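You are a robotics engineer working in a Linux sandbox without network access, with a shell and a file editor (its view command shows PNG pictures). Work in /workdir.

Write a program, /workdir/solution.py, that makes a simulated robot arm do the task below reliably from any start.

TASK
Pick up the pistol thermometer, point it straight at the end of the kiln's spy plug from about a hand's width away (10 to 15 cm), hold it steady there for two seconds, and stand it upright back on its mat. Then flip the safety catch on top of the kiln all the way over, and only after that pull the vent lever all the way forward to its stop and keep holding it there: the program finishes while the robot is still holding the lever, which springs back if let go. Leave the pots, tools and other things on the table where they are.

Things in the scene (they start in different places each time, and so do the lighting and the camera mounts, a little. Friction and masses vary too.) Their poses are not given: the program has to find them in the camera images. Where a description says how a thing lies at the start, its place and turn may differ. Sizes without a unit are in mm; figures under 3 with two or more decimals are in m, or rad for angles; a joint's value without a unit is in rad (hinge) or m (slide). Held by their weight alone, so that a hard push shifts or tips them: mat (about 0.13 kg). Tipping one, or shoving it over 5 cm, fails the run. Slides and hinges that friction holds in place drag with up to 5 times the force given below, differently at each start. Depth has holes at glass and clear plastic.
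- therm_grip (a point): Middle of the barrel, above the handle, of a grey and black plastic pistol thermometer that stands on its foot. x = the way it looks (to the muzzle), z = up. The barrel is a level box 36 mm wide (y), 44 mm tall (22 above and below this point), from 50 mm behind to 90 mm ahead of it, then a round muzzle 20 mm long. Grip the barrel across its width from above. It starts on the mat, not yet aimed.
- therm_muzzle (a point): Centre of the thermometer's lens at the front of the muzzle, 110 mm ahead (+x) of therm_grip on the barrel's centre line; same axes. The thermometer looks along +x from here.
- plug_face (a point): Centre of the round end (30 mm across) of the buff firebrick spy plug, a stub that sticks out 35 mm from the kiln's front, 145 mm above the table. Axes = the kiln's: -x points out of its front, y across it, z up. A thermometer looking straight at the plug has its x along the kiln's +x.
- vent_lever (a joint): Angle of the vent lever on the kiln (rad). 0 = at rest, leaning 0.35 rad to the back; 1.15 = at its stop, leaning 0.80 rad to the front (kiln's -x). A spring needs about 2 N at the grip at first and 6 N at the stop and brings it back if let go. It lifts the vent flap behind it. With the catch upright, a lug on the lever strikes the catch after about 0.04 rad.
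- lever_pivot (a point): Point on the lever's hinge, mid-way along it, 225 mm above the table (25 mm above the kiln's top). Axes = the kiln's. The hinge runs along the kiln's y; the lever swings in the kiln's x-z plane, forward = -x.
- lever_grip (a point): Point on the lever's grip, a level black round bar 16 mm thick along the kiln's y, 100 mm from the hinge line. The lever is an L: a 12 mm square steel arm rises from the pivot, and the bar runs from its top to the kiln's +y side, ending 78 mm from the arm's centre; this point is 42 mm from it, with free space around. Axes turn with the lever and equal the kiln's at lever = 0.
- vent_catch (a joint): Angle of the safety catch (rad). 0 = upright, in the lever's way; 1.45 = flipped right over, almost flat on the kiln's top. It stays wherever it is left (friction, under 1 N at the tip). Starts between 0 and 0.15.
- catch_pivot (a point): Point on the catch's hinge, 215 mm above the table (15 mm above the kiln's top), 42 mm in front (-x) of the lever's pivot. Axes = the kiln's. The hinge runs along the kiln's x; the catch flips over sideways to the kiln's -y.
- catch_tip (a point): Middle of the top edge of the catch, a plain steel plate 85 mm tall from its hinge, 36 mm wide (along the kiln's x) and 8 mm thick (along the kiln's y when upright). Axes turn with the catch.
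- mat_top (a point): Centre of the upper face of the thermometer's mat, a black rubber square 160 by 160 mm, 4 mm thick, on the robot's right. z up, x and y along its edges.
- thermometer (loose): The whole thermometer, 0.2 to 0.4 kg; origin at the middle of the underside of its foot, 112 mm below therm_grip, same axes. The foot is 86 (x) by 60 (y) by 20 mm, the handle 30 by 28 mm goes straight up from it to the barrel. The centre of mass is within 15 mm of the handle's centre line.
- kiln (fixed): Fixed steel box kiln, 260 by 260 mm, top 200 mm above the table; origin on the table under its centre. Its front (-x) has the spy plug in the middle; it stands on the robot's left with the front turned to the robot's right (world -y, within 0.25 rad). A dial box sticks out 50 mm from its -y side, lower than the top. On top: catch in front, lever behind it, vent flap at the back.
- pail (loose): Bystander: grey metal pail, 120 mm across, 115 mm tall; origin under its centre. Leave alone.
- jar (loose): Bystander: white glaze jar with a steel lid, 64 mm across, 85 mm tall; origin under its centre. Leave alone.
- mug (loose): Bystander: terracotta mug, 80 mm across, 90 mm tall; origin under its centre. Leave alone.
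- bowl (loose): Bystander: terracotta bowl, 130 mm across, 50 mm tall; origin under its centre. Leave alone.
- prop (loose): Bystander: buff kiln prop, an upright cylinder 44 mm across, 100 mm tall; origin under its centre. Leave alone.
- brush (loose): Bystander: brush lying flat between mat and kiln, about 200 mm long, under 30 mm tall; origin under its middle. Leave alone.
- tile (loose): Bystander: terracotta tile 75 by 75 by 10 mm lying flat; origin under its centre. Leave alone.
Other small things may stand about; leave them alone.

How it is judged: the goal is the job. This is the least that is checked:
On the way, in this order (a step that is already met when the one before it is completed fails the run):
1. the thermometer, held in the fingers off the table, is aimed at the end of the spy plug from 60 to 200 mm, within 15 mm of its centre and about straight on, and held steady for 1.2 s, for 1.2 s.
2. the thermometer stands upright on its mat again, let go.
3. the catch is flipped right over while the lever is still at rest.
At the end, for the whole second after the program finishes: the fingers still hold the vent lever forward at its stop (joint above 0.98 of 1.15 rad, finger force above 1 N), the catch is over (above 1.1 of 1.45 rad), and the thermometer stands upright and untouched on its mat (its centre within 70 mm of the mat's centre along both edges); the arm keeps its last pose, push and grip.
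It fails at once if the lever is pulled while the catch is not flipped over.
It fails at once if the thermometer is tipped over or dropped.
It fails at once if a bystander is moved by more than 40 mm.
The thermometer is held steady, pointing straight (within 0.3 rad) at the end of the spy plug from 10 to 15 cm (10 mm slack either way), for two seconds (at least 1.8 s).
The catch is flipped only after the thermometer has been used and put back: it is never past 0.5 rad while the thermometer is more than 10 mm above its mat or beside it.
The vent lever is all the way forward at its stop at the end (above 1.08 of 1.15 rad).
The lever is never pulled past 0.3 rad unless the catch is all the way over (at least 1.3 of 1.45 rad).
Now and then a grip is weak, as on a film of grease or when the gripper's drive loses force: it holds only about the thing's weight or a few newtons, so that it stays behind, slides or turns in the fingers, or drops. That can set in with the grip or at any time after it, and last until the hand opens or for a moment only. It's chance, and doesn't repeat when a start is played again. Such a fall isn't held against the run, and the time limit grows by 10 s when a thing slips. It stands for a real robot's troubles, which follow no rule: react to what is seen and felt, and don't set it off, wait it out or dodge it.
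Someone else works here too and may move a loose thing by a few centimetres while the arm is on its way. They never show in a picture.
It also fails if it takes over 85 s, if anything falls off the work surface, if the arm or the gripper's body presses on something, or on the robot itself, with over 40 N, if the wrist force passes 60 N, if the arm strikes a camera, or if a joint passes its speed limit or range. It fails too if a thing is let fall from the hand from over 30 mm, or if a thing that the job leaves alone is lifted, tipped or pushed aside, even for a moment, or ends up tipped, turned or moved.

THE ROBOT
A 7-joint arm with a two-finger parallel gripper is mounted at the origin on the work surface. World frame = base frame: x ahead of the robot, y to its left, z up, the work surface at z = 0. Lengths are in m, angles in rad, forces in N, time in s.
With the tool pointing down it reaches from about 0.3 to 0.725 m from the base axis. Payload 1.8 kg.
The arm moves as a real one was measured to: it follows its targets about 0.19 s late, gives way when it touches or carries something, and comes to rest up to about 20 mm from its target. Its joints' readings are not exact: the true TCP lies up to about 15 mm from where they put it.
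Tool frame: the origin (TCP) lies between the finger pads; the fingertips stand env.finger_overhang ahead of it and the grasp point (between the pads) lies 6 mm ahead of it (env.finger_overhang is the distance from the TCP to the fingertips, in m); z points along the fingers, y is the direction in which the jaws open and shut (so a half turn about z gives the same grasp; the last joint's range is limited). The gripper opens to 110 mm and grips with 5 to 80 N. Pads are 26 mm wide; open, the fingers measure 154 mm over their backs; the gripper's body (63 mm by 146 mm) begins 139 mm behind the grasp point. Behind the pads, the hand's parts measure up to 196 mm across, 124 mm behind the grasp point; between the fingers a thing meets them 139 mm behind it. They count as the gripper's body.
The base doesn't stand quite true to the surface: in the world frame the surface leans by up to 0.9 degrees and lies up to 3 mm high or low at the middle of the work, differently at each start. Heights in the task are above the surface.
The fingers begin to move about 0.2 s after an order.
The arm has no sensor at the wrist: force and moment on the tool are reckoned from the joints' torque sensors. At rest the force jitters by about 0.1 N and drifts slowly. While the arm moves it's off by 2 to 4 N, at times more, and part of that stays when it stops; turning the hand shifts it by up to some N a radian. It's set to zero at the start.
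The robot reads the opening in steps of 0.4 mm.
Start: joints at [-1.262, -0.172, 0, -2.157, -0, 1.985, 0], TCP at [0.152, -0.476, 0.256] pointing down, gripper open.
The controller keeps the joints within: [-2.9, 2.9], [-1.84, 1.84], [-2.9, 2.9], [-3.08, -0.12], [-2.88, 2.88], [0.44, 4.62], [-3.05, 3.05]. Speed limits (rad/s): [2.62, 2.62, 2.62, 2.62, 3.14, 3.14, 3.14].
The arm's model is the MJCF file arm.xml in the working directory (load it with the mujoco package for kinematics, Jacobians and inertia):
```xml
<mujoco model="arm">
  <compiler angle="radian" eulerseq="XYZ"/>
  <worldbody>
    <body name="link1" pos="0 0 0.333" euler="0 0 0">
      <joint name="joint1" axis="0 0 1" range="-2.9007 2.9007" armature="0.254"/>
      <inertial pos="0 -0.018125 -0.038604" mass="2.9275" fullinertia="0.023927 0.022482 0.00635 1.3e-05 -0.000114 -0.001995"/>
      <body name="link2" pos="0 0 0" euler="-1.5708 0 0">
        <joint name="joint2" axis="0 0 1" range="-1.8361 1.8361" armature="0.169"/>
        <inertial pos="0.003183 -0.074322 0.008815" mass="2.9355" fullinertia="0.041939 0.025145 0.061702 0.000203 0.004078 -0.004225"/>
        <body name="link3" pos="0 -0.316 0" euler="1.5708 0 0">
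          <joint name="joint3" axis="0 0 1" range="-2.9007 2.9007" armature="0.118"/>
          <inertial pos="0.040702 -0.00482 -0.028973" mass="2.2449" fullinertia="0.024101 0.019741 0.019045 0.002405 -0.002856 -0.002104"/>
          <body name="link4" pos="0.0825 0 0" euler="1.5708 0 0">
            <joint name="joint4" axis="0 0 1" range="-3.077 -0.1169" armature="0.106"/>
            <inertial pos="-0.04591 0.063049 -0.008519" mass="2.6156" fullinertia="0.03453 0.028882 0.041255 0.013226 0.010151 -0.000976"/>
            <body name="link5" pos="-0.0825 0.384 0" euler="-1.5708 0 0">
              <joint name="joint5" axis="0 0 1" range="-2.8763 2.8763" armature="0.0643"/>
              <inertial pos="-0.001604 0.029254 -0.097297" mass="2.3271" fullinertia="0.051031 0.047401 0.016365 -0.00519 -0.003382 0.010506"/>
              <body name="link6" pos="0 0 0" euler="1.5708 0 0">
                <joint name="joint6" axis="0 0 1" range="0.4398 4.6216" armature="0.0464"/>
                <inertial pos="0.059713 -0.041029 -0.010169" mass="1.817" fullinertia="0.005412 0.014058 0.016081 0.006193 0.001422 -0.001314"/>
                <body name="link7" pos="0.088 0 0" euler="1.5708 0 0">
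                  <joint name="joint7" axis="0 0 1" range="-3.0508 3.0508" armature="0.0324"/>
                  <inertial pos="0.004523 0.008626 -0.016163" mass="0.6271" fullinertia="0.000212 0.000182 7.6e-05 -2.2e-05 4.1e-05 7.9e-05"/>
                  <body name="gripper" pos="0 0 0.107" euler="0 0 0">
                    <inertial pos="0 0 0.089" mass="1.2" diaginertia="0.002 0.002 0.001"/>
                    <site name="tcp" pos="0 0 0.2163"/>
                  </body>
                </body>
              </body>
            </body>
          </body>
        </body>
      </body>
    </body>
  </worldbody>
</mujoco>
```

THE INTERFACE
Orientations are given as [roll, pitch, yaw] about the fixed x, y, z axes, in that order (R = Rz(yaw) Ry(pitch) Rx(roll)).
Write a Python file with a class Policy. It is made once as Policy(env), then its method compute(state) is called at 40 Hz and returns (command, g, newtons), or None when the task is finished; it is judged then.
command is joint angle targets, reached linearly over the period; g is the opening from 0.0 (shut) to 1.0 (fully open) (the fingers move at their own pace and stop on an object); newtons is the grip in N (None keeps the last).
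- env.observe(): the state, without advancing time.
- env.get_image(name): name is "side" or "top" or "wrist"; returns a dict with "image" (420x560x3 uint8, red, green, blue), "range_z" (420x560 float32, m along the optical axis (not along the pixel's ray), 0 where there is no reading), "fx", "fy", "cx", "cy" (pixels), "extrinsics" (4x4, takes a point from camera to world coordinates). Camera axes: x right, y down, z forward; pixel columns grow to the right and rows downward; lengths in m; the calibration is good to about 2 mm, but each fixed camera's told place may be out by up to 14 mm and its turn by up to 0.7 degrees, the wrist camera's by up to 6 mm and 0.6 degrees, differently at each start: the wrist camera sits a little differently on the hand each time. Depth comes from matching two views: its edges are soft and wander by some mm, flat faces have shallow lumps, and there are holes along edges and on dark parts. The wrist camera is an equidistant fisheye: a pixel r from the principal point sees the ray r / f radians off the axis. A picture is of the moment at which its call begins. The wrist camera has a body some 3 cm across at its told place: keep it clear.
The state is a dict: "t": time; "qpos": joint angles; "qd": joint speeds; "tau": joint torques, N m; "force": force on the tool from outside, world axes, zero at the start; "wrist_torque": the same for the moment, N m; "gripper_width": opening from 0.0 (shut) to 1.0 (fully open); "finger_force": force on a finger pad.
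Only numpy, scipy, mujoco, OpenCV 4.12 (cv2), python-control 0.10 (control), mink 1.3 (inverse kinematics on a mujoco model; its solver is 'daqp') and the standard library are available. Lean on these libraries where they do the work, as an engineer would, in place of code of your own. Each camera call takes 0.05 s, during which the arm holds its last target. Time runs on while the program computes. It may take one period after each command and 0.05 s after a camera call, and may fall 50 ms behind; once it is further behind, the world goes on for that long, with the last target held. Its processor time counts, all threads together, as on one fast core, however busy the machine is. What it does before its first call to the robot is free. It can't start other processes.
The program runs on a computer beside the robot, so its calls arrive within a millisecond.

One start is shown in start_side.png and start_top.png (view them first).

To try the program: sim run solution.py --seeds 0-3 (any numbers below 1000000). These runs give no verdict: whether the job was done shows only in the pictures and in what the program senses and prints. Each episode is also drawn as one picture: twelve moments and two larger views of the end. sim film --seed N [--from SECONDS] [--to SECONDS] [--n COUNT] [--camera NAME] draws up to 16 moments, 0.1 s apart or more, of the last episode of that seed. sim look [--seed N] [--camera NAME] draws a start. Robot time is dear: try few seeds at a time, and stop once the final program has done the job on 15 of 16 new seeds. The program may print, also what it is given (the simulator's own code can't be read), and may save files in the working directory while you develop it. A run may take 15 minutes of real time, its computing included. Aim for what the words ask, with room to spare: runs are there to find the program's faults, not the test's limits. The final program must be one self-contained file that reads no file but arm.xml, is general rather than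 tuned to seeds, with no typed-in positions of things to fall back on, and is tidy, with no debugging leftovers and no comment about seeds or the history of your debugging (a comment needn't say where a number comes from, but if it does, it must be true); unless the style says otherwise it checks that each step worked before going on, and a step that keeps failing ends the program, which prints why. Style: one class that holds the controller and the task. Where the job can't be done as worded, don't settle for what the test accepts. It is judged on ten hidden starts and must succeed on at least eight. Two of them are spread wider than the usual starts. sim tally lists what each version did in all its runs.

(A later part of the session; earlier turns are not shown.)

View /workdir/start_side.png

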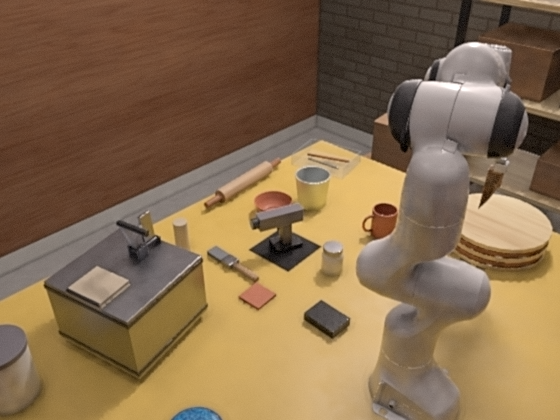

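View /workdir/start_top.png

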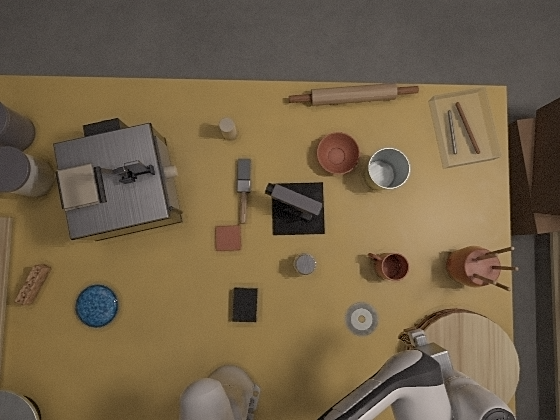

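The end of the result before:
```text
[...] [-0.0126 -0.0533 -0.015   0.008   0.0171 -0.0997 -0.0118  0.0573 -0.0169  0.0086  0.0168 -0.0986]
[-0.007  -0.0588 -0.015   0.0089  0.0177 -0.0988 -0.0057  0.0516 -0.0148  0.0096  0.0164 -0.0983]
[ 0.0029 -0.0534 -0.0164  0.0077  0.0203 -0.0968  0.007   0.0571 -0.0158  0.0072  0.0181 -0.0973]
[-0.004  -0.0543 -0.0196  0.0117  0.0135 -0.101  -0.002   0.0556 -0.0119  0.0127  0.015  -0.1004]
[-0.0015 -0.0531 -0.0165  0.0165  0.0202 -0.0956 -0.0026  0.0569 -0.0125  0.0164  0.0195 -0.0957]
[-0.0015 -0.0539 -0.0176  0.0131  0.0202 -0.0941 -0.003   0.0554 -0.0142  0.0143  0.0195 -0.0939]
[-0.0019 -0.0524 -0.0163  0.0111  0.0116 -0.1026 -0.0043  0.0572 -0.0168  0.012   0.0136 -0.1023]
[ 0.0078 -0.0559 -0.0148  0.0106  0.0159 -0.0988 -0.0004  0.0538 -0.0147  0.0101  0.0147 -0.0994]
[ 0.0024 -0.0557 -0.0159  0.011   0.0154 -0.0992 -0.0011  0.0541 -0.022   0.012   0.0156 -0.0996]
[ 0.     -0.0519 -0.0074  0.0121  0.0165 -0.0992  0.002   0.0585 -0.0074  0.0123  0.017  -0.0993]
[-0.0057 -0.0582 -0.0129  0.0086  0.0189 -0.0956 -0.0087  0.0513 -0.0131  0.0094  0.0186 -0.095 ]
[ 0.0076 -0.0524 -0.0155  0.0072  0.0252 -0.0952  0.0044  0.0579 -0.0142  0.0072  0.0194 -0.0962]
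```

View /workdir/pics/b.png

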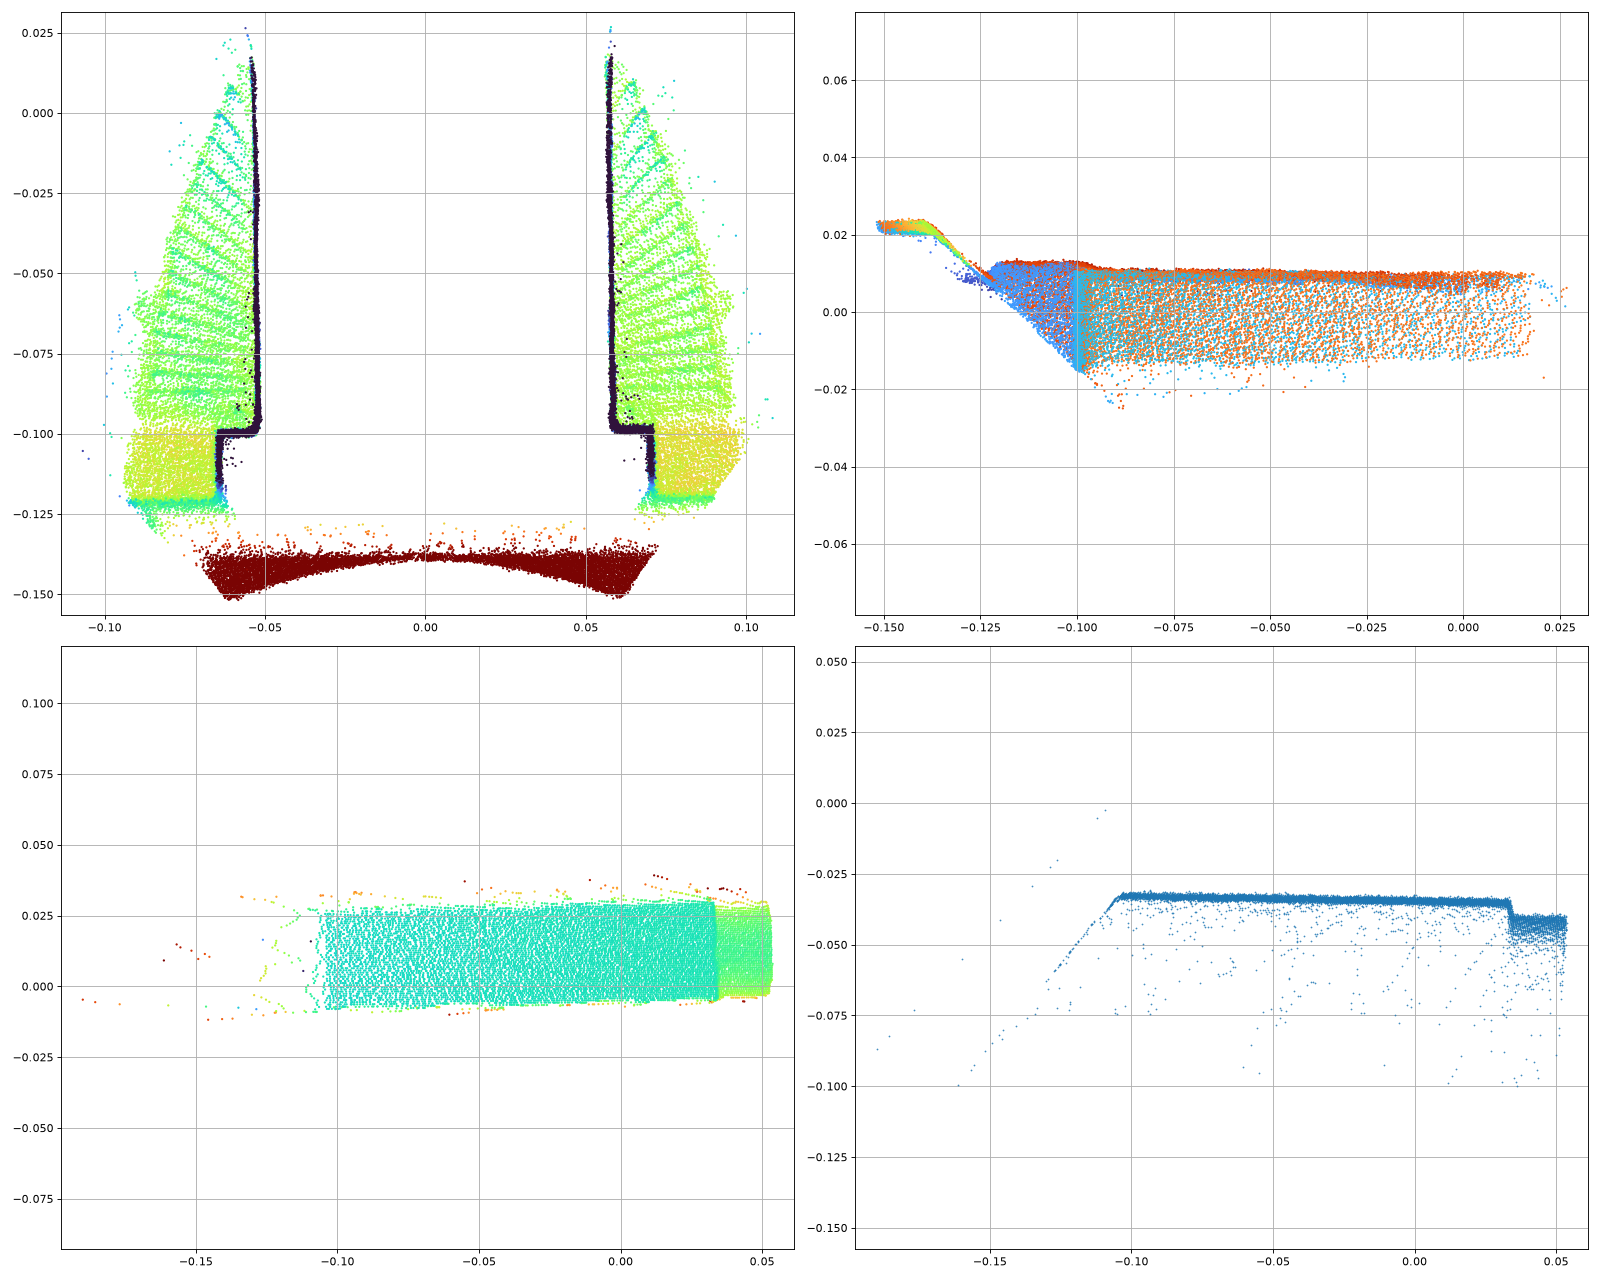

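```bash
cd /workdir; cat > solution.py <<'E'
"""Read a kiln with a pistol thermometer, flip its safety catch and hold its vent lever.

The top camera finds things roughly. The wrist camera measures them again from close to
where they are handled, so that most of the error of the joint readings cancels.
The task is a generator that yields once per control period. Poses are 4x4 matrices.
"""
from collections import deque

import cv2
import mink
import mujoco
import numpy as np
from numpy.linalg import inv, norm
from scipy.spatial.transform import Rotation
from scipy.stats import binned_statistic, theilslopes


def frame(x=0.0, y=0.0, z=0.0, roll=0.0, pitch=0.0, yaw=0.0):
    pose = np.eye(4)
    pose[:3, :3] = Rotation.from_euler("xyz", [roll, pitch, yaw]).as_matrix()
    pose[:3, 3] = x, y, z
    return pose


def coords(pose):
    """The six arguments of frame() that give this pose."""
    return np.r_[pose[:3, 3], Rotation.from_matrix(pose[:3, :3]).as_euler("xyz")]


def to_local(pose, points):
    return (points - pose[:3, 3]) @ pose[:3, :3]


def to_world(pose, points):
    return points @ pose[:3, :3].T + pose[:3, 3]


def gap(a, b):
    """Distance and angle between two poses."""
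    return norm(a[:3, 3] - b[:3, 3]), Rotation.from_matrix(a[:3, :3].T @ b[:3, :3]).magnitude()


def inside(points, low, high):
    return ((points > low) & (points < high)).all(axis=-1)


# Arm and gripper
PERIOD = 0.025
LAG = 0.2                                                   # s by which the joints trail
EXTRA_LAG = np.array([0, 0.06, 0, 0.045, 0, 0, 0.02])
FRICTION = np.array([4, 11, 5, 18, 16, 23, 12]) * 1e-3      # rad of target lost to friction
KP, KI = 0.5, 3.0
MAX_TRIM = 0.08
MAX_JOINT_SPEED = 1.8
MAX_PUSH = 25.0
STROKE = 0.110
FINGER_FACE_X, FINGER_HEEL_Z = 0.0112, -0.0982              # where depth shows them on the tool
DOWN = frame(roll=np.pi)
LEAN = 0.33                     # the hand leans outward over the kiln, to stay within reach
TRIES = 4

# Thermometer; its frame is therm_grip
GRIP_HEIGHT = 0.112
BARREL_WIDTH, BARREL_TOP, BARREL_REAR, BARREL_FRONT, MUZZLE = 0.036, 0.022, -0.05, 0.09, 0.11
GRASP = frame(z=-0.006) @ DOWN
HOVER = frame(z=0.085) @ DOWN
AIM_RANGE, AIM_SECONDS = 0.125, 2.6
CARRY_SPEED = 0.07
MAT_SIDE, MAT_THICKNESS = 0.16, 0.004

# Kiln; its parts in its own frame
KILN_SIDE, KILN_TOP = 0.26, 0.2
PLUG_FACE = frame(-0.165, 0, 0.145)
CATCH_PIVOT = frame(-0.092, 0, 0.215)
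LEVER_PIVOT = frame(-0.050, 0, 0.225)
CATCH_OVER = 1.45
LEVER_BACK, LEVER_STOP, LEVER_LENGTH, BAR_THICKNESS = 0.35, 1.15, 0.1, 0.016

# Plan-view grid over the arm's reach
CELL, GRID_ORIGIN, GRID_SHAPE = 0.004, np.array([0.15, -0.62]), (190, 335)
EDGE_LOSS = 0.0015              # how far inside a face's edge its depth points end


class Policy:
    def __init__(self, env):
        self.env = env
        model = mujoco.MjModel.from_xml_path("arm.xml")
        self.planned = mink.Configuration(model)
        self.measured = mink.Configuration(model)
        self.reach = mink.FrameTask("tcp", "site", 1.0, 0.4, lm_damping=1.0)
        self.posture = mink.PostureTask(model, cost=[0, 0, 0.01, 0, 0, 0, 0])
        self.posture.set_target(np.zeros(7))
        self.limits = [
            mink.ConfigurationLimit(model, min_distance_from_limits=0.12),
            mink.VelocityLimit(model, {f"joint{i}": MAX_JOINT_SPEED for i in range(1, 8)})]
        self.joint_range = model.jnt_range.T + [[0.04], [-0.04]]
        self.rng = np.random.default_rng(0)
        self.rays = {}

        self.state = env.observe()
        self.planned.update(self.state["qpos"])
        self.target = self.tool()
        self.plan_history = deque([np.r_[self.state["t"], self.planned.q]], maxlen=16)
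        self.forces = deque([self.state["force"]], maxlen=5)
        self.trim = np.zeros(7)
        self.drag = np.zeros(7)
        self.trimming = True
        self.opening, self.newtons = STROKE, 40.0

        self.mount = None           # wrist camera on the tool, as told
        self.mount_shift = None     # correction to that, tool axes
        self.points = None          # last wrist picture: scene points without the hand,
        self.brightness = None      # their brightness,
        self.seen_from = None       # and the tool's pose
        self.table = self.kiln = self.mat = self.therm = None
        self.clutter = None         # points on the things between mat and kiln
        self.held = None            # thermometer in the tool frame
        self.watched_at = 0.0
        self.script = self.task()

    def compute(self, state):
        self.state = state
        self.forces.append(state["force"])
        try:
            next(self.script)
        except StopIteration:
            return None
        except RuntimeError as reason:
            self.say(f"stopped: {reason}")
            return None
        return self.servo(), self.opening / STROKE, self.newtons

    def say(self, text):
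        print(f"{self.state['t']:5.1f} s  {text}")

    # ------------------------------------------------------------------ task

    def task(self):
        self.calibrate_wrist_camera()
        self.survey()
        yield from self.inspect_kiln_front()
        yield from self.use_thermometer()
        yield from self.flip_catch()
        yield from self.hold_lever()

    def inspect_kiln_front(self):
        """The plug is out of the wrist camera's view while aiming, so measure it first."""
        view = self.kiln @ frame(-0.29, 0, 0.26) @ DOWN
        yield from self.move(view, speed=0.25)
        yield from self.measure_kiln()
        self.clutter = self.raised_points()

    def use_thermometer(self):
        reading_taken = False
        for _ in range(TRIES):
            yield from self.find_thermometer()
            if reading_taken and self.stands_on_mat():
                return
            if not (yield from self.grasp_thermometer()):
                continue
            reading_taken = reading_taken or (yield from self.take_reading())
            if not (reading_taken and (yield from self.carry_to_mat())):
                self.say("the thermometer slipped: setting it down for a new grip")
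            yield from self.set_down()
        raise RuntimeError("the thermometer could not be used and put back")

    def find_thermometer(self):
        """Bring the open hand over the thermometer, following it if it has been moved."""
        self.opening = STROKE
        for _ in range(TRIES):
            yield from self.move(self.levelled(self.therm) @ HOVER)
            yield from self.settle(0.004)
            self.look()
            found = self.see_free_thermometer()
            if found is None:
                continue
            distance, angle = gap(found, self.therm)
            self.therm = found
            if distance < 0.012 and angle < 0.1:
                self.see_mat()
                self.update_clutter()
                return
        raise RuntimeError("no standing thermometer in view")

    def grasp_thermometer(self):
        self.opening = 0.08
        arrived = yield from self.move(self.therm @ frame(z=0.06) @ DOWN)
        yield from self.settle(0.003)
        if arrived and self.thermometer_stayed():
            arrived = yield from self.move(self.therm @ GRASP, 0.07, self.touch_guard(8.0))
            if arrived:
                yield from self.settle(0.002)
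            if arrived and self.thermometer_stayed():
                if (yield from self.grip(BARREL_WIDTH, 50.0)):
                    self.look()
                    self.held = self.see_held_thermometer()
                    if self.held is not None:
                        return True
        self.say("missed the thermometer")
        yield from self.let_go()
        return False

    def take_reading(self):
        """Aim at the plug and hold still. False if the thermometer slips."""
        aim = self.kiln @ PLUG_FACE @ frame(-AIM_RANGE - MUZZLE)
        if not (yield from self.carry(aim)):
            return False
        for _ in range(TRIES):
            yield from self.settle(0.0015, self.slipping)
            self.trimming = False
            yield from self.wait(0.25)
            self.look()
            held = self.see_held_thermometer()
            if held is None or self.slipping():
                return False
            self.held = held
            plug = self.levelled(self.kiln, 0.0) @ PLUG_FACE
            muzzle = self.seen_from @ held @ frame(MUZZLE)
            distance, *miss = to_local(muzzle, plug[:3, 3])
            if norm(miss) < 0.004 and abs(distance - AIM_RANGE) < 0.01:
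                if not (yield from self.wait(AIM_SECONDS, self.slipping)):
                    return False
                if gap(self.tool(), self.seen_from)[0] < 0.002:
                    self.say(f"reading taken from {distance * 1e3:.0f} mm, "
                             f"{norm(miss) * 1e3:.1f} mm off the plug's centre")
                    return True
            aim = plug @ frame(-AIM_RANGE - MUZZLE)
            if not (yield from self.move(aim @ inv(held), CARRY_SPEED, self.slipping)):
                return False
        return False

    def carry(self, goal):
        """Lift the thermometer and take it to a pose, slowly and no higher than needed."""
        start = self.target @ self.held
        height = max(self.height(goal), self.clear_height(start, goal))
        for pose in self.levelled(start, height), self.levelled(goal, height), goal:
            hand = pose @ inv(self.held)
            if gap(hand, self.target)[0] > 0.0005:
                if not (yield from self.move(hand, CARRY_SPEED, self.slipping)):
                    return False
        return True

    def carry_to_mat(self):
        """Hold the thermometer over the middle of its mat. False if it slips."""
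        for _ in range(TRIES):
            mat = self.mat
            above = frame(*mat[:3, 3], yaw=coords(self.therm)[5])
            if not (yield from self.carry(self.levelled(above, GRIP_HEIGHT + 0.02))):
                return False
            self.look()
            self.see_mat()
            if gap(mat, self.mat)[0] < 0.015:
                break
        return True

    def set_down(self):
        """Stand the thermometer on what is below it, and let go."""
        yield from self.wait(LAG)
        self.look()
        held = self.see_held_thermometer()
        if held is not None:
            pose = self.seen_from @ held
            touched = self.touch_guard(5.0, self.table[:3, 2])
            near = min(self.height(pose), GRIP_HEIGHT + 0.012)
            if (yield from self.move(self.levelled(pose, near) @ inv(held), 0.04, touched)):
                below = self.levelled(pose, GRIP_HEIGHT - 0.004)
                yield from self.move(below @ inv(held), 0.012, touched)
            self.therm = self.tool() @ held
        yield from self.let_go()

    def let_go(self):
        self.halt()
        self.held = None
        yield from self.open_to(0.08)
        rise = GRIP_HEIGHT + HOVER[2, 3] - self.height(self.target)
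        yield from self.move(frame(z=rise) @ self.target, 0.1)

    def flip_catch(self):
        """Push the catch round its hinge with the shut fingertips, down onto its stop."""
        hand = frame(roll=-LEAN) @ DOWN

        def pushing_at(angle):
            tip = (frame(roll=angle) @ frame(-0.002, 0.006, 0.066))[:3, 3]
            return self.kiln @ CATCH_PIVOT @ frame(*tip) @ hand @ frame(z=-self.env.finger_overhang)

        view = frame(-0.16, 0.03, 0.37) @ hand
        yield from self.move(self.kiln @ frame(-0.3, 0.03, 0.35) @ hand)
        yield from self.move(self.kiln @ view)
        yield from self.measure_kiln()
        for _ in range(TRIES):
            start = self.see_catch_angle() - 0.4
            self.opening, self.newtons = 0.0, 30.0
            yield from self.move(frame(z=0.05) @ pushing_at(start))
            yield from self.open_to(0.0)
            if (yield from self.move(pushing_at(start), 0.07, self.touch_guard(10.0))):
                if (yield from self.follow(pushing_at, start, 1.25, 2.2, self.touch_guard(18.0))):
                    pressed = self.touch_guard(7.0, self.kiln[:3, 2])
                    yield from self.follow(pushing_at, 1.25, CATCH_OVER + 0.15, 1.2, pressed)
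            self.halt()
            yield from self.move(frame(z=0.1) @ self.target)
            self.opening = STROKE
            yield from self.move(self.kiln @ view)
            yield from self.measure_kiln()
            angle = self.see_catch_angle()
            self.say(f"catch at {angle:.2f} rad")
            if angle > CATCH_OVER - 0.06:
                return
        raise RuntimeError("the catch does not go all the way over")

    def hand_on_lever(self, angle):
        bar = LEVER_PIVOT @ frame(pitch=LEVER_BACK - angle) @ frame(0, 0.046, LEVER_LENGTH)
        return self.kiln @ bar @ frame(roll=-LEAN) @ frame(yaw=-np.pi / 2) @ DOWN

    def hold_lever(self):
        for _ in range(TRIES):
            self.opening = 0.06
            yield from self.move(self.hand_on_lever(0) @ frame(z=-0.06))
            yield from self.settle(0.003)
            if (yield from self.move(self.hand_on_lever(0), 0.07, self.touch_guard(10.0))):
                yield from self.settle(0.002)
                if (yield from self.grip(BAR_THICKNESS, 40.0)) and (yield from self.pull_lever()):
                    return
            self.say("no firm hold on the lever: gripping it anew")
            yield from self.open_to(0.06)
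        raise RuntimeError("the lever could not be held at its stop")

    def pull_lever(self):
        """Pull the lever to its stop and lean on it. If that fails, lead it back."""
        def lost():
            return not self.gripping(BAR_THICKNESS)

        angle = LEVER_STOP
        if (yield from self.follow(self.hand_on_lever, 0, angle, 3.0, lost, trimming=False)):
            for _ in range(8):
                yield from self.wait(0.4)
                self.look()
                self.say(f"lever {angle:.2f} {self.felt_lever_angle():.3f} {self.see_lever_angle():.3f} {self.force() @ self.tool()[:3, :3]}")
                yield from self.follow(self.hand_on_lever, angle, angle + 0.04, 0.3, trimming=False)
                angle += 0.04
        return True

    def felt_lever_angle(self):
        x, _, z = to_local(self.kiln @ LEVER_PIVOT, self.tool()[:3, 3])
        return LEVER_BACK - np.arctan2(x, z)

    # ---------------------------------------------------------------- motion

    def servo(self):
        """Joint targets: inverse kinematics, friction feedforward and a PI trim."""
        before = self.planned.q
        self.reach.set_target(mink.SE3.from_matrix(self.target))
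        speed = mink.solve_ik(self.planned, [self.reach, self.posture], PERIOD, "daqp",
                              damping=1e-4, limits=self.limits)
        self.planned.integrate_inplace(speed, PERIOD)
        now, plan = self.state["t"], self.planned.q
        self.plan_history.append(np.r_[now, plan])
        times, *joints = np.transpose(self.plan_history)
        error = [np.interp(now - LAG, times, joint) for joint in joints] - self.state["qpos"]
        self.drag += (plan - before) / 0.002
        if self.trimming:
            stuck = (abs(self.state["qd"]) < 0.005) & (abs(error) > 0.0015)
            self.drag += stuck * np.sign(error) * 3.0 * PERIOD
            self.trim = np.clip(self.trim + KI * PERIOD * error, -MAX_TRIM, MAX_TRIM)
        self.drag = np.clip(self.drag, -1, 1)
        command = plan + EXTRA_LAG * speed + FRICTION * self.drag + KP * error + self.trim
        return np.clip(command, *self.joint_range)

    def tool(self):
        self.measured.update(self.state["qpos"])
        return self.measured.get_transform_frame_to_world("tcp", "site").as_matrix()

    def force(self):
        return np.mean(self.forces, axis=0)

    def width(self):
        return self.state["gripper_width"] * STROKE

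    def touch_guard(self, newtons, direction=None):
        """A test of whether the force on the tool has changed by so much since now."""
        base = self.force()
        if direction is None:
            return lambda: norm(self.force() - base) > newtons
        return lambda: (self.force() - base) @ direction > newtons

    def follow(self, path, start, end, seconds, stop=None, trimming=True):
        """Lead the tool smoothly from path(start) to path(end). False if stop() cut it short."""
        self.trimming = trimming
        blocked = self.touch_guard(MAX_PUSH)
        for phase in np.linspace(0, np.pi, int(seconds / PERIOD) + 2)[1:]:
            if blocked():
                self.halt()
                yield from self.wait(0.3)
                raise RuntimeError("the arm ran into something")
            if stop and stop():
                self.halt()
                return False
            self.target = path(start + (end - start) * (1 - np.cos(phase)) / 2)
            yield
        return True

    def move(self, goal, speed=0.18, stop=None):
        """Go in a straight line, at this mean speed."""
        distance, angle = gap(self.target, goal)
        seconds = max(distance / speed, angle / 0.9, 2.2 * np.sqrt(distance), 0.2)
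        return (yield from self.follow(lambda c: frame(*c) @ DOWN, coords(self.target @ DOWN),
                                       coords(goal @ DOWN), seconds, stop))

    def halt(self):
        self.target = self.tool()
        self.trimming = False

    def wait(self, seconds, stop=None):
        """False if stop() cut the wait short."""
        end = self.env.observe()["t"] + seconds
        while self.state["t"] < end:
            yield
            if stop and stop():
                return False
        return True

    def settle(self, tolerance, stop=None):
        def done():
            distance, angle = gap(self.tool(), self.target)
            still = abs(self.state["qd"]).max() < 10 * tolerance
            return (still and distance < tolerance and angle < 4 * tolerance) or (stop and stop())

        yield from self.wait(1.5, done)

    def open_to(self, width):
        self.opening = width
        yield from self.wait(2.0, lambda: abs(self.width() - width) < 0.004)

    def grip(self, thickness, newtons):
        self.trimming = False
        self.opening, self.newtons = 0.0, newtons
        yield from self.wait(1.5, lambda: self.gripping(thickness))
        yield from self.wait(0.3)
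        return self.gripping(thickness)

    def gripping(self, thickness):
        return abs(self.width() - thickness) < 0.005 and self.state["finger_force"] > self.newtons / 3

    # ------------------------------------------------------------ perception

    def capture(self, camera):
        """A picture, and the camera-frame points and brightness of its pixels with sound depth."""
        picture = self.env.get_image(camera)
        depth = picture["range_z"]
        if camera not in self.rays:
            rows, columns = np.indices(depth.shape)
            x = (columns - picture["cx"]) / picture["fx"]
            y = (rows - picture["cy"]) / picture["fy"]
            angle = np.hypot(x, y) + 1e-9
            scale = np.tan(angle) / angle if camera == "wrist" else 1.0
            self.rays[camera] = np.dstack([x * scale, y * scale, np.ones_like(x)])
        sound = depth > 0
        kernel = np.ones((3, 3), np.uint8)
        step = cv2.dilate(depth, kernel) - cv2.erode(np.where(sound, depth, np.inf), kernel)
        sound &= step < 0.06 * depth
        points = self.rays[camera][sound] * depth[sound, None]
        grey = cv2.cvtColor(picture["image"], cv2.COLOR_RGB2GRAY)
        return picture["extrinsics"], points, grey[sound]

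    def calibrate_wrist_camera(self):
        """Correct the camera's place on the hand by where it sees the open fingers."""
        extrinsics, points, _ = self.capture("wrist")
        self.mount = inv(self.tool()) @ extrinsics
        points = to_world(self.mount, points)
        shifts = []
        for side in (-1, 1):
            finger = points * [1, side, 1] - [0, STROKE / 2, 0]
            y = np.median(finger[inside(finger, (-0.006, -0.01, -0.06), (0.004, 0.01, 0)), 1])
            x = np.median(finger[inside(finger, (0, y + 0.003, -0.06), (0.025, 0.04, 0)), 0])
            heel = inside(finger, (x - 0.016, y + 0.003, -0.112), (x - 0.006, y + 0.009, -0.085))
            shifts.append([FINGER_FACE_X - x, -side * y, FINGER_HEEL_Z - np.median(finger[heel, 2])])
        self.mount_shift = np.mean(shifts, axis=0)
        if not norm(self.mount_shift) < 0.015:
            raise RuntimeError("the wrist camera does not see the fingers where they are")

    def wrist_view(self):
        """The tool's pose, and the tool-frame points and brightness of all but the hand."""
        extrinsics, points, brightness = self.capture("wrist")
        points = to_world(self.mount, points) + self.mount_shift
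        x, y, z = points.T
        hand = (z < -0.085) | ((abs(x) < 0.019) & (z < 0.03) & (abs(y) > self.width() / 2 - 0.003))
        return extrinsics @ inv(self.mount), points[~hand], brightness[~hand]

    def look(self):
        """Take a wrist picture and fit the table in it."""
        self.seen_from, points, self.brightness = self.wrist_view()
        self.points = to_world(self.seen_from, points)
        sample = self.points[::11]
        near = norm(sample[:, :2] - self.seen_from[:2, 3], axis=1) < 0.35
        self.table = self.fit_plane(sample[near], self.table, (0.035, 0.012, 0.005, 0.002, 0.002))

    def survey(self):
        """Find table, kiln and thermometer roughly, in the top camera."""
        extrinsics, points, _ = self.capture("top")
        points = to_world(extrinsics, points)
        points = points[inside(points[:, :2], GRID_ORIGIN, GRID_ORIGIN + CELL * np.array(GRID_SHAPE))]
        self.table = self.fit_plane(points[::7], np.eye(4), (0.04, 0.015, 0.007, 0.005))
        points = to_local(self.table, points)
        kiln, score = self.find_rectangle(self.plan_view(points[points[:, 2] > 0.18]),
                                          (KILN_SIDE, KILN_SIDE), np.pi / 2 + np.arange(-0.7, 0.7, 0.04))
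        if score < 0.6:
            raise RuntimeError("the top camera shows no kiln")
        self.kiln = kiln
        points = points[norm(points[:, :2] - kiln[:2, 3], axis=1) > KILN_SIDE * 0.85]
        self.therm = self.find_barrel(points)
        if self.therm is None:
            raise RuntimeError("the top camera shows no thermometer")

    def measure_kiln(self):
        """Refine the kiln's pose from its top face and that face's front and side edges."""
        half = KILN_SIDE / 2
        for _ in range(TRIES):
            yield from self.settle(0.004)
            self.look()
            top = self.levelled(self.kiln, KILN_TOP)
            box = np.array([half + 0.04, half + 0.04, 0.02])
            points = self.points[inside(to_local(top, self.points), -box, box)]
            face = to_local(top, points)
            if len(face) < 1000:
                continue
            level = np.median(face[:, 2])
            face = face[abs(face[:, 2] - level) < 0.003]
            slope, front = self.fit_edge(face[:, 1], -face[:, 0], -0.1, 0.1)
            edge = frame(-front, 0, level, yaw=np.arctan(slope))
            face = to_local(edge, face)
            right, left = np.percentile(face[face[:, 0] < 0.1, 1], [0.2, 99.8])
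            if abs(left - right - KILN_SIDE) < 0.012:
                self.kiln = top @ edge @ frame(half - EDGE_LOSS, (left + right) / 2, -KILN_TOP)
                return
        raise RuntimeError("the wrist camera does not show the kiln's top")

    def find_barrel(self, points):
        """Rough pose of a standing thermometer among table-frame points, or None."""
        plan = self.plan_view(points[(points[:, 2] > 0.12) & (points[:, 2] < 0.165)])
        middle, score = self.find_rectangle(plan, (MUZZLE - BARREL_REAR, BARREL_WIDTH),
                                            np.arange(-0.4, np.pi - 0.4, 0.07))
        return middle @ frame(-(MUZZLE + BARREL_REAR) / 2, 0, GRIP_HEIGHT) if score > 0.45 else None

    def see_free_thermometer(self):
        points = to_local(self.table, self.points)
        rough = self.find_barrel(points[norm(points[:, :2] - self.therm[:2, 3], axis=1) < 0.2])
        return None if rough is None else self.fit_barrel(rough)

    def see_held_thermometer(self):
        """Pose of the thermometer in the tool frame, or None if it is not between the fingers."""
        pose = self.fit_barrel(self.seen_from @ inv(GRASP))
        if pose is None or abs(self.width() - BARREL_WIDTH) > 0.008:
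            return None
        return inv(self.seen_from) @ pose

    def fit_barrel(self, rough):
        """The thermometer's pose from its barrel's top face near a rough pose, or None."""
        points = to_local(rough, self.points)
        points = points[inside(points, (-0.11, -0.032, -0.06), (0.16, 0.032, 0.07))]
        spine = points[abs(points[:, 1]) < 0.01][::5]
        if len(spine) < 100:
            return None
        guesses = [frame(*a, pitch=-np.arctan((b[2] - a[2]) / (b[0] - a[0] + 1e-9)))
                   for a, b in self.rng.choice(spine, (40, 2))]
        top = max(guesses, key=lambda guess: np.sum(abs(to_local(guess, spine)[:, 2]) < 0.002))
        top = self.fit_plane(points, top, (0.003, 0.002, 0.002))
        face = to_local(top, points)
        x, y, _ = face[abs(face[:, 2]) < 0.002].T
        rear, front = np.percentile(x, [0.3, 99.7])
        if abs(front - rear - (BARREL_FRONT - BARREL_REAR)) > 0.025:
            return None
        left = self.fit_edge(x, y, rear + 0.005, front - 0.005)
        right = self.fit_edge(x, -y, rear + 0.005, front - 0.005)
        slope, offset = (left - right) / 2
        middle = (rear + front) / 2
        centre = top @ frame(middle, offset + slope * middle, -BARREL_TOP, yaw=np.arctan(slope))
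        poses = [centre @ frame(yaw=yaw) @ frame(-(BARREL_FRONT + BARREL_REAR) / 2) for yaw in (0, np.pi)]
        muzzle = (BARREL_FRONT + 0.005, -0.01, 0.008), (MUZZLE, 0.01, 0.02)
        return rough @ max(poses, key=lambda pose: inside(to_local(pose, points), *muzzle).sum())

    def thermometer_stayed(self):
        self.look()
        pose = self.fit_barrel(self.therm)
        return pose is not None and np.all(np.less(gap(pose, self.therm), (0.007, 0.08)))

    def slipping(self):
        """Whether the grip has gone slack, or the barrel is seen to have left its place in it."""
        if not self.gripping(BARREL_WIDTH):
            return True
        if self.state["t"] - self.watched_at < 0.22:
            return False
        points = to_local(self.held, self.wrist_view()[1][::5])
        top = points[inside(points, (-0.04, -0.01, -0.04), (0.08, 0.01, 0.06)), 2]
        if len(top) < 100 or np.percentile(abs(top - BARREL_TOP), 85) > 0.004:
            return True
        self.watched_at = self.state["t"]
        return False

    def see_mat(self):
        """Find the dark square under the hand; keep the last sighting if it is not in view."""
        points = to_local(self.table, self.points)
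        flat = abs(points[:, 2]) < 0.008
        dark = self.brightness < 0.5 * np.median(self.brightness[flat])
        last = self.therm if self.mat is None else self.mat
        flat &= norm(points[:, :2] - last[:2, 3], axis=1) < 0.2
        plan = self.plan_view(points[flat & dark]) - self.plan_view(points[flat & ~dark])
        mat, score = self.find_rectangle(plan, (MAT_SIDE, MAT_SIDE), np.arange(0, np.pi / 2, 0.08))
        if score > 0.4:
            self.mat = mat @ frame(z=MAT_THICKNESS)
        elif self.mat is None:
            raise RuntimeError("no mat is seen under the thermometer")

    def stands_on_mat(self):
        foot = coords(inv(self.mat) @ self.therm @ frame(z=-GRIP_HEIGHT))
        return np.all(abs(foot[:5]) < (0.045, 0.045, 0.006, 0.08, 0.08))

    def see_catch_angle(self):
        points = to_local(self.kiln @ CATCH_PIVOT, self.points)
        _, y, z = points[inside(points, (-0.014, -0.09, -0.005), (0.014, 0.02, 0.09))].T
        radius = np.hypot(y, z)
        plate = (radius > 0.04) & (radius < 0.08)
        if plate.sum() < 30:
            raise RuntimeError("the catch is not in view")
        return np.median(np.arctan2(-y, z)[plate] + np.arcsin(0.004 / radius[plate]))

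    def see_lever_angle(self):
        return 0.0

    def raised_points(self):
        points = self.points[::3]
        return points[to_local(self.table, points)[:, 2] > 0.008]

    def update_clutter(self):
        """Renew the clutter around the thermometer from the last picture, leaving itself out."""
        old = self.clutter[norm(self.clutter[:, :2] - self.therm[:2, 3], axis=1) > 0.17]
        new = self.raised_points()
        own = inside(to_local(self.therm, new), (-0.065, -0.042, -0.13), (0.12, 0.042, 0.04))
        self.clutter = np.vstack([old, new[~own]])

    def clear_height(self, start, goal):
        """Height of therm_grip at which foot and barrel pass over the clutter between two poses."""
        height = GRIP_HEIGHT + MAT_THICKNESS
        for along in np.linspace(coords(start), coords(goal), 10):
            points = to_local(self.levelled(frame(*along), 0.0), self.clutter)
            for front, drop in (0.055, GRIP_HEIGHT), (MUZZLE + 0.015, 0.03):
                under = np.sort(points[inside(points, (-0.06, -0.042, 0), (front, 0.042, 0.18)), 2])
                if len(under) > 10:
                    height = max(height, under[-10] + drop)
        return height + 0.014

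    def height(self, pose):
        return to_local(self.table, pose[:3, 3])[2]

    def levelled(self, pose, height=None):
        """The pose made upright on the table, at its own or a given height above it."""
        x, y, z, _, _, yaw = coords(inv(self.table) @ pose)
        return self.table @ frame(x, y, z if height is None else height, yaw=yaw)

    def find_rectangle(self, plan, size, yaws):
        """Pose on the table of the rectangle that best matches a plan view, and a score near 0 to 1."""
        cells = np.argwhere(plan > 0)
        if len(cells) == 0:
            return None, 0.0
        low, high = cells.min(axis=0), cells.max(axis=0) + 1
        low = np.maximum(low - 5, 0)
        plan = plan[low[0]:high[0] + 5, low[1]:high[1] + 5]
        rim = 0.018
        reach = int((np.hypot(*size) / 2 + rim) / CELL)
        x, y = np.mgrid[-reach:reach + 1, -reach:reach + 1] * CELL
        matches = []
        for yaw in yaws:
            outside = np.maximum(abs(x * np.cos(yaw) + y * np.sin(yaw)) - size[0] / 2,
                                 abs(y * np.cos(yaw) - x * np.sin(yaw)) - size[1] / 2)
            template = np.clip(-outside / CELL, -1, 1) * (outside < rim)
            template /= template[template > 0].sum()
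            scores = cv2.filter2D(plan, -1, template, borderType=cv2.BORDER_CONSTANT)
            _, score, _, cell = cv2.minMaxLoc(scores)
            matches.append((score, cell[::-1], yaw))
        score, cell, yaw = max(matches)
        return self.table @ frame(*(GRID_ORIGIN + CELL * (low + cell)), yaw=yaw), score

    @staticmethod
    def plan_view(points):
        """Grid that is 1 in the cells that hold any of these table-frame points."""
        cells = np.round((points[:, :2] - GRID_ORIGIN) / CELL).astype(int)
        plan = np.zeros(GRID_SHAPE, np.float32)
        plan[tuple(cells[inside(cells, -1, GRID_SHAPE)].T)] = 1
        return plan

    @staticmethod
    def fit_plane(points, pose, bands):
        """Shift and tilt a pose so that its xy plane fits the points within ever closer bands."""
        for band in bands:
            local = to_local(pose, points)
            x, y, z = local[abs(local[:, 2]) < band].T
            if len(z) < 50:
                break
            along_x, along_y, rise = np.linalg.lstsq(np.c_[x, y, np.ones_like(x)], z, rcond=None)[0]
            pose = pose @ frame(z=rise, roll=np.arctan(along_y), pitch=-np.arctan(along_x))
        return pose

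    @staticmethod
    def fit_edge(along, across, start, end):
        """Slope and offset of the line that bounds a face on its +across side."""
        edge, bins, _ = binned_statistic(along, across, "max", bins=24, range=(start, end))
        seen = np.isfinite(edge)
        middles = (bins[1:] + bins[:-1]) / 2
        return np.array(theilslopes(edge[seen], middles[seen], method="joint")[:2])
E
cat > dev/wrap.py <<'E'

import pickle as _pk, time as _tm, sys as _sys
np.set_printoptions(precision=4,suppress=True,linewidth=170)
_P=Policy
class _Env:
    def __init__(s,e): s.e=e; s.finger_overhang=e.finger_overhang; s.ims=[]
    def observe(s): return s.e.observe()
    def get_image(s,n):
        d=s.e.get_image(n); f=_sys._getframe(); names=[]
        while f and len(names)<8: names.append(f.f_code.co_name); f=f.f_back
        if 'slipping' not in names: s.ims.append((s.p.state,n,names,d))
        return d
class Policy(_P):
    def __init__(s,env):
        e=_Env(env); e.p=s; s.log=[]; _P.__init__(s,e); s.id=_tm.time_ns()//1000%10**9
    def compute(s,st):
        try: r=_P.compute(s,st)
        except Exception:
            import traceback; print(traceback.format_exc()); r=None
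        g=s.script; names=[]
        while g is not None and hasattr(g,'gi_code'): names.append(g.gi_code.co_name); g=g.gi_yieldfrom
        if r is None or (st['t']>84 and not hasattr(s,'sv')):
            s.sv=1;f='data/r_%d.pkl'%s.id; print('LOG',f); _pk.dump((s.log,s.env.ims,dict(kiln=s.kiln,shift=s.mount_shift,mount=s.mount,table=s.table)),open(f,'wb'))
        if r is not None: s.log.append((st,s.target.copy(),s.planned.q,r,names))
        return r
    def find_rectangle(s,p,size,y):
        r=_P.find_rectangle(s,p,size,y)
        if V and r[0] is not None: s.say(f'  rect {size[1]} {r[1]:.2f} {coords(r[0])[[0,1,5]]}')
        return r
    def measure_kiln(s):
        yield from _P.measure_kiln(s)
        if V: s.say(f'  kiln {coords(s.kiln)}')
    def fit_barrel(s,r):
        p=_P.fit_barrel(s,r)
        if V: s.say(f'  barrel {None if p is None else (coords(inv(s.table)@p),coords(GRASP@inv(s.seen_from)@p))}')
        return p
    def stands_on_mat(s):
        s.say(f'  on mat {coords(inv(s.mat) @ s.therm @ frame(z=-GRIP_HEIGHT))}'); return _P.stands_on_mat(s)
E
cat > dev/go.sh <<'E'
cd /workdir; (cat solution.py; echo "V=${2:-0}"; cat dev/wrap.py $3) > dev/logged.py
sim run dev/logged.py --seeds $1 > dev/out.txt; grep -v 'LOG\|printed:' dev/out.txt
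awk '/^seed [0-9]+:/{s=$2+0} /LOG/{print $2, "data/run" s ".pkl"}' dev/out.txt | sort -u | while read a b; do mv $a $b; done
E
bash dev/go.sh 0-1 1
```

```text
seed 0: ran (44.07 s, 0.34 s of it while the program computed)
  peaks (forces smoothed over 0.04 s; joint_speed as a share of its limit): {'wrist_N': 18.73, 'joint_speed': 0.59}
      0.0 s    rect 0.26 0.92 [0.578  0.292  1.3107]
      0.0 s    rect 0.036 0.88 [ 0.482 -0.104  1.14 ]
      3.4 s    kiln [ 0.5737  0.2861  0.009  -0.0092  0.0012  1.3401]
      4.7 s    rect 0.036 0.94 [ 0.486  -0.112   1.2099]
      4.7 s    barrel (array([ 0.4761, -0.1365,  0.1165,  0.0007,  0.0001,  1.2084]), array([-0.003 , -0.0053, -0.0824,  0.0107,  0.0014,  0.0624]))
      4.7 s    rect 0.16 0.90 [ 0.466  -0.148   0.0799]
      6.4 s    barrel (array([ 0.4763, -0.136 ,  0.1165,  0.0003,  0.0008,  1.2131]), array([ 0.0005, -0.0006, -0.0658, -0.0011,  0.0014,  0.0033]))
      7.9 s    barrel (array([ 0.4768, -0.1346,  0.1165, -0.0014,  0.0003,  1.2113]), array([ 0.0018,  0.0016, -0.001 ,  0.001 , -0.0001,  0.0028]))
      8.6 s    barrel (array([ 0.4774, -0.1347,  0.1167,  0.0057,  0.0008,  1.2122]), array([ 0.0019,  0.0003, -0.0003,  0.007 , -0.0001,  0.0039]))
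     11.7 s    barrel (array([ 0.484 , -0.1042,  0.1466, -0.0017, -0.0002,  1.3392]), array([ 0.002 ,  0.0004, -0.0004,  0.0071,  0.0002,  0.0014]))
     14.4 s  reading taken from 125 mm, 2.7 mm off the plug's centre
     15.6 s    rect 0.16 0.65 [ 0.4659 -0.148   0.0798]
     15.9 s    barrel (array([ 0.4668, -0.1474,  0.1312, -0.0021, -0.0005,  1.2105]), array([ 0.0019,  0.0003, -0.0004,  0.0082,  0.    ,  0.0024]))
     18.9 s    rect 0.036 0.94 [ 0.4899 -0.128   1.2098]
     18.9 s    barrel (array([ 0.4815, -0.154 ,  0.1165, -0.0004,  0.0006,  1.2149]), array([ 0.0004, -0.0192, -0.0893, -0.0042, -0.0002,  0.0053]))
     19.6 s    rect 0.036 0.94 [ 0.4899 -0.128   1.2098]
     19.6 s    barrel (array([ 0.481 , -0.1554,  0.1165, -0.0002,  0.0002,  1.2165]), array([-0.0007,  0.0019, -0.0892, -0.0043,  0.0004,  0.0021]))
     19.6 s    rect 0.16 0.94 [ 0.4659 -0.152   0.0798]
     19.6 s    on mat [ 0.0147 -0.0046  0.0005 -0.0002  0.0002  1.1365]
     22.4 s    kiln [ 0.5781  0.2884  0.0131 -0.0104 -0.0024  1.3362]
     29.3 s    kiln [ 0.578   0.289   0.0132 -0.0103 -0.0026  1.3366]
     29.3 s  catch at 1.46 rad
     37.2 s  lever 1.15 1.151 0.000 [-2.075  -4.9149 -4.0328]
     37.9 s  lever 1.19 1.156 0.000 [-2.4295 -6.0017 -4.1588]
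     38.7 s  lever 1.23 1.159 0.000 [-1.9901 -7.6777 -2.3786]
     39.4 s  lever 1.27 1.163 0.000 [-3.1844 -9.6776 -1.5772]
     40.2 s  lever 1.31 1.167 0.000 [ -2.8176 -10.3569  -0.4539]
     40.9 s  lever 1.35 1.169 0.000 [ -3.6348 -13.1381   0.1067]
     41.7 s  lever 1.39 1.172 0.000 [ -3.4514 -14.0769   1.4588]
     42.4 s  lever 1.43 1.174 0.000 [ -2.7165 -14.6733   0.9676]
seed 1: ran (56.67 s, 0.29 s of it while the program computed)
  peaks (forces smoothed over 0.04 s; joint_speed as a share of its limit): {'wrist_N': 13.34, 'joint_speed': 0.73}
      0.0 s    rect 0.26 0.90 [0.55   0.372  1.7907]
      0.0 s    rect 0.036 0.89 [ 0.4259 -0.12    1.5599]
      3.9 s    kiln [ 0.5688  0.3451  0.0013 -0.0018  0.0152  1.808 ]
      6.0 s    rect 0.036 0.90 [ 0.442  -0.1441  1.5598]
      6.0 s    barrel (array([ 0.4409, -0.1735,  0.1164, -0.002 ,  0.0002,  1.5843]), array([-0.0203, -0.0143, -0.0728,  0.009 ,  0.0022,  0.0276]))
      6.8 s    rect 0.036 0.91 [ 0.438  -0.1441  1.5598]
      6.8 s    barrel (array([ 0.4402, -0.1746,  0.1164,  0.0002,  0.0003,  1.5825]), array([ 0.0006, -0.0001, -0.0898, -0.0034,  0.0027, -0.0011]))
      6.8 s    rect 0.16 0.94 [ 0.458  -0.1881 -0.0002]
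      8.1 s    barrel (array([ 0.4405, -0.1739,  0.1164, -0.0021,  0.0005,  1.5864]), array([-0.0002,  0.0002, -0.065 , -0.0032, -0.0001,  0.0017]))
     10.3 s    barrel (array([ 0.4408, -0.1718,  0.1165, -0.0012,  0.0007,  1.5867]), array([ 0.0022,  0.0006, -0.0013,  0.0014, -0.0033,  0.0017]))
     11.0 s    barrel (array([ 0.4397, -0.1723,  0.1165, -0.0001,  0.0015,  1.5884]), array([ 0.0012,  0.0002,  0.0002,  0.0001, -0.0018,  0.003 ]))
     18.5 s    barrel (array([ 0.6629, -0.0433,  0.1468, -0.0027, -0.0018,  1.8083]), array([ 0.0014,  0.0003,  0.0001,  0.0001, -0.0014,  0.0004]))
     21.2 s  reading taken from 125 mm, 2.2 mm off the plug's centre
     26.6 s    rect 0.16 0.64 [ 0.4579 -0.1839 -0.0004]
     26.8 s    barrel (array([ 0.454 , -0.1863,  0.1271, -0.0019, -0.003 ,  1.5852]), array([ 0.0014,  0.0003,  0.0002,  0.0006, -0.0011,  0.0015]))
     29.8 s    rect 0.036 0.93 [ 0.4658 -0.1638  1.5596]
     29.8 s    barrel (array([ 0.4678, -0.1927,  0.1164, -0.0011,  0.0002,  1.5877]), array([-0.008 , -0.0175, -0.089 , -0.0042,  0.0039,  0.0037]))
     30.5 s    rect 0.036 0.94 [ 0.4658 -0.1638  1.6296]
     30.5 s    barrel (array([ 0.4675, -0.1939,  0.1164, -0.0022,  0.0008,  1.5878]), array([ 0.0004,  0.0014, -0.0891, -0.0071,  0.001 , -0.003 ]))
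     30.5 s    rect 0.16 0.95 [ 0.4578 -0.1878 -0.0005]
     30.5 s    on mat [ 0.0097 -0.006   0.0004 -0.0022  0.0008  1.5878]
     34.2 s    kiln [ 0.5715  0.3475  0.0049 -0.0044  0.0136  1.8083]
     41.0 s    kiln [ 0.5712  0.3473  0.0048 -0.0037  0.0137  1.8103]
     41.0 s  catch at 1.45 rad
     49.8 s  lever 1.15 1.097 0.000 [ 1.7029 -4.362   5.9151]
     50.5 s  lever 1.19 1.128 0.000 [ 0.5822 -6.0011  6.4904]
     51.3 s  lever 1.23 1.145 0.000 [-0.8691 -4.4279  8.772 ]
     52.0 s  lever 1.27 1.150 0.000 [-1.7738 -4.6256  9.118 ]
     52.8 s  lever 1.31 1.151 0.000 [-2.127  -5.8175  8.6948]
     53.5 s  lever 1.35 1.154 0.000 [-3.1122 -6.9103  8.8554]
     54.3 s  lever 1.39 1.156 0.000 [-3.4185 -7.3365  9.4876]
     55.0 s  lever 1.43 1.158 0.000 [-2.9742 -8.0879 10.2428]
seed 0 drawn, picture: /workdir/pics/film_17_0.png
seed 1 drawn, picture: /workdir/pics/film_17_1.png
2 run
```

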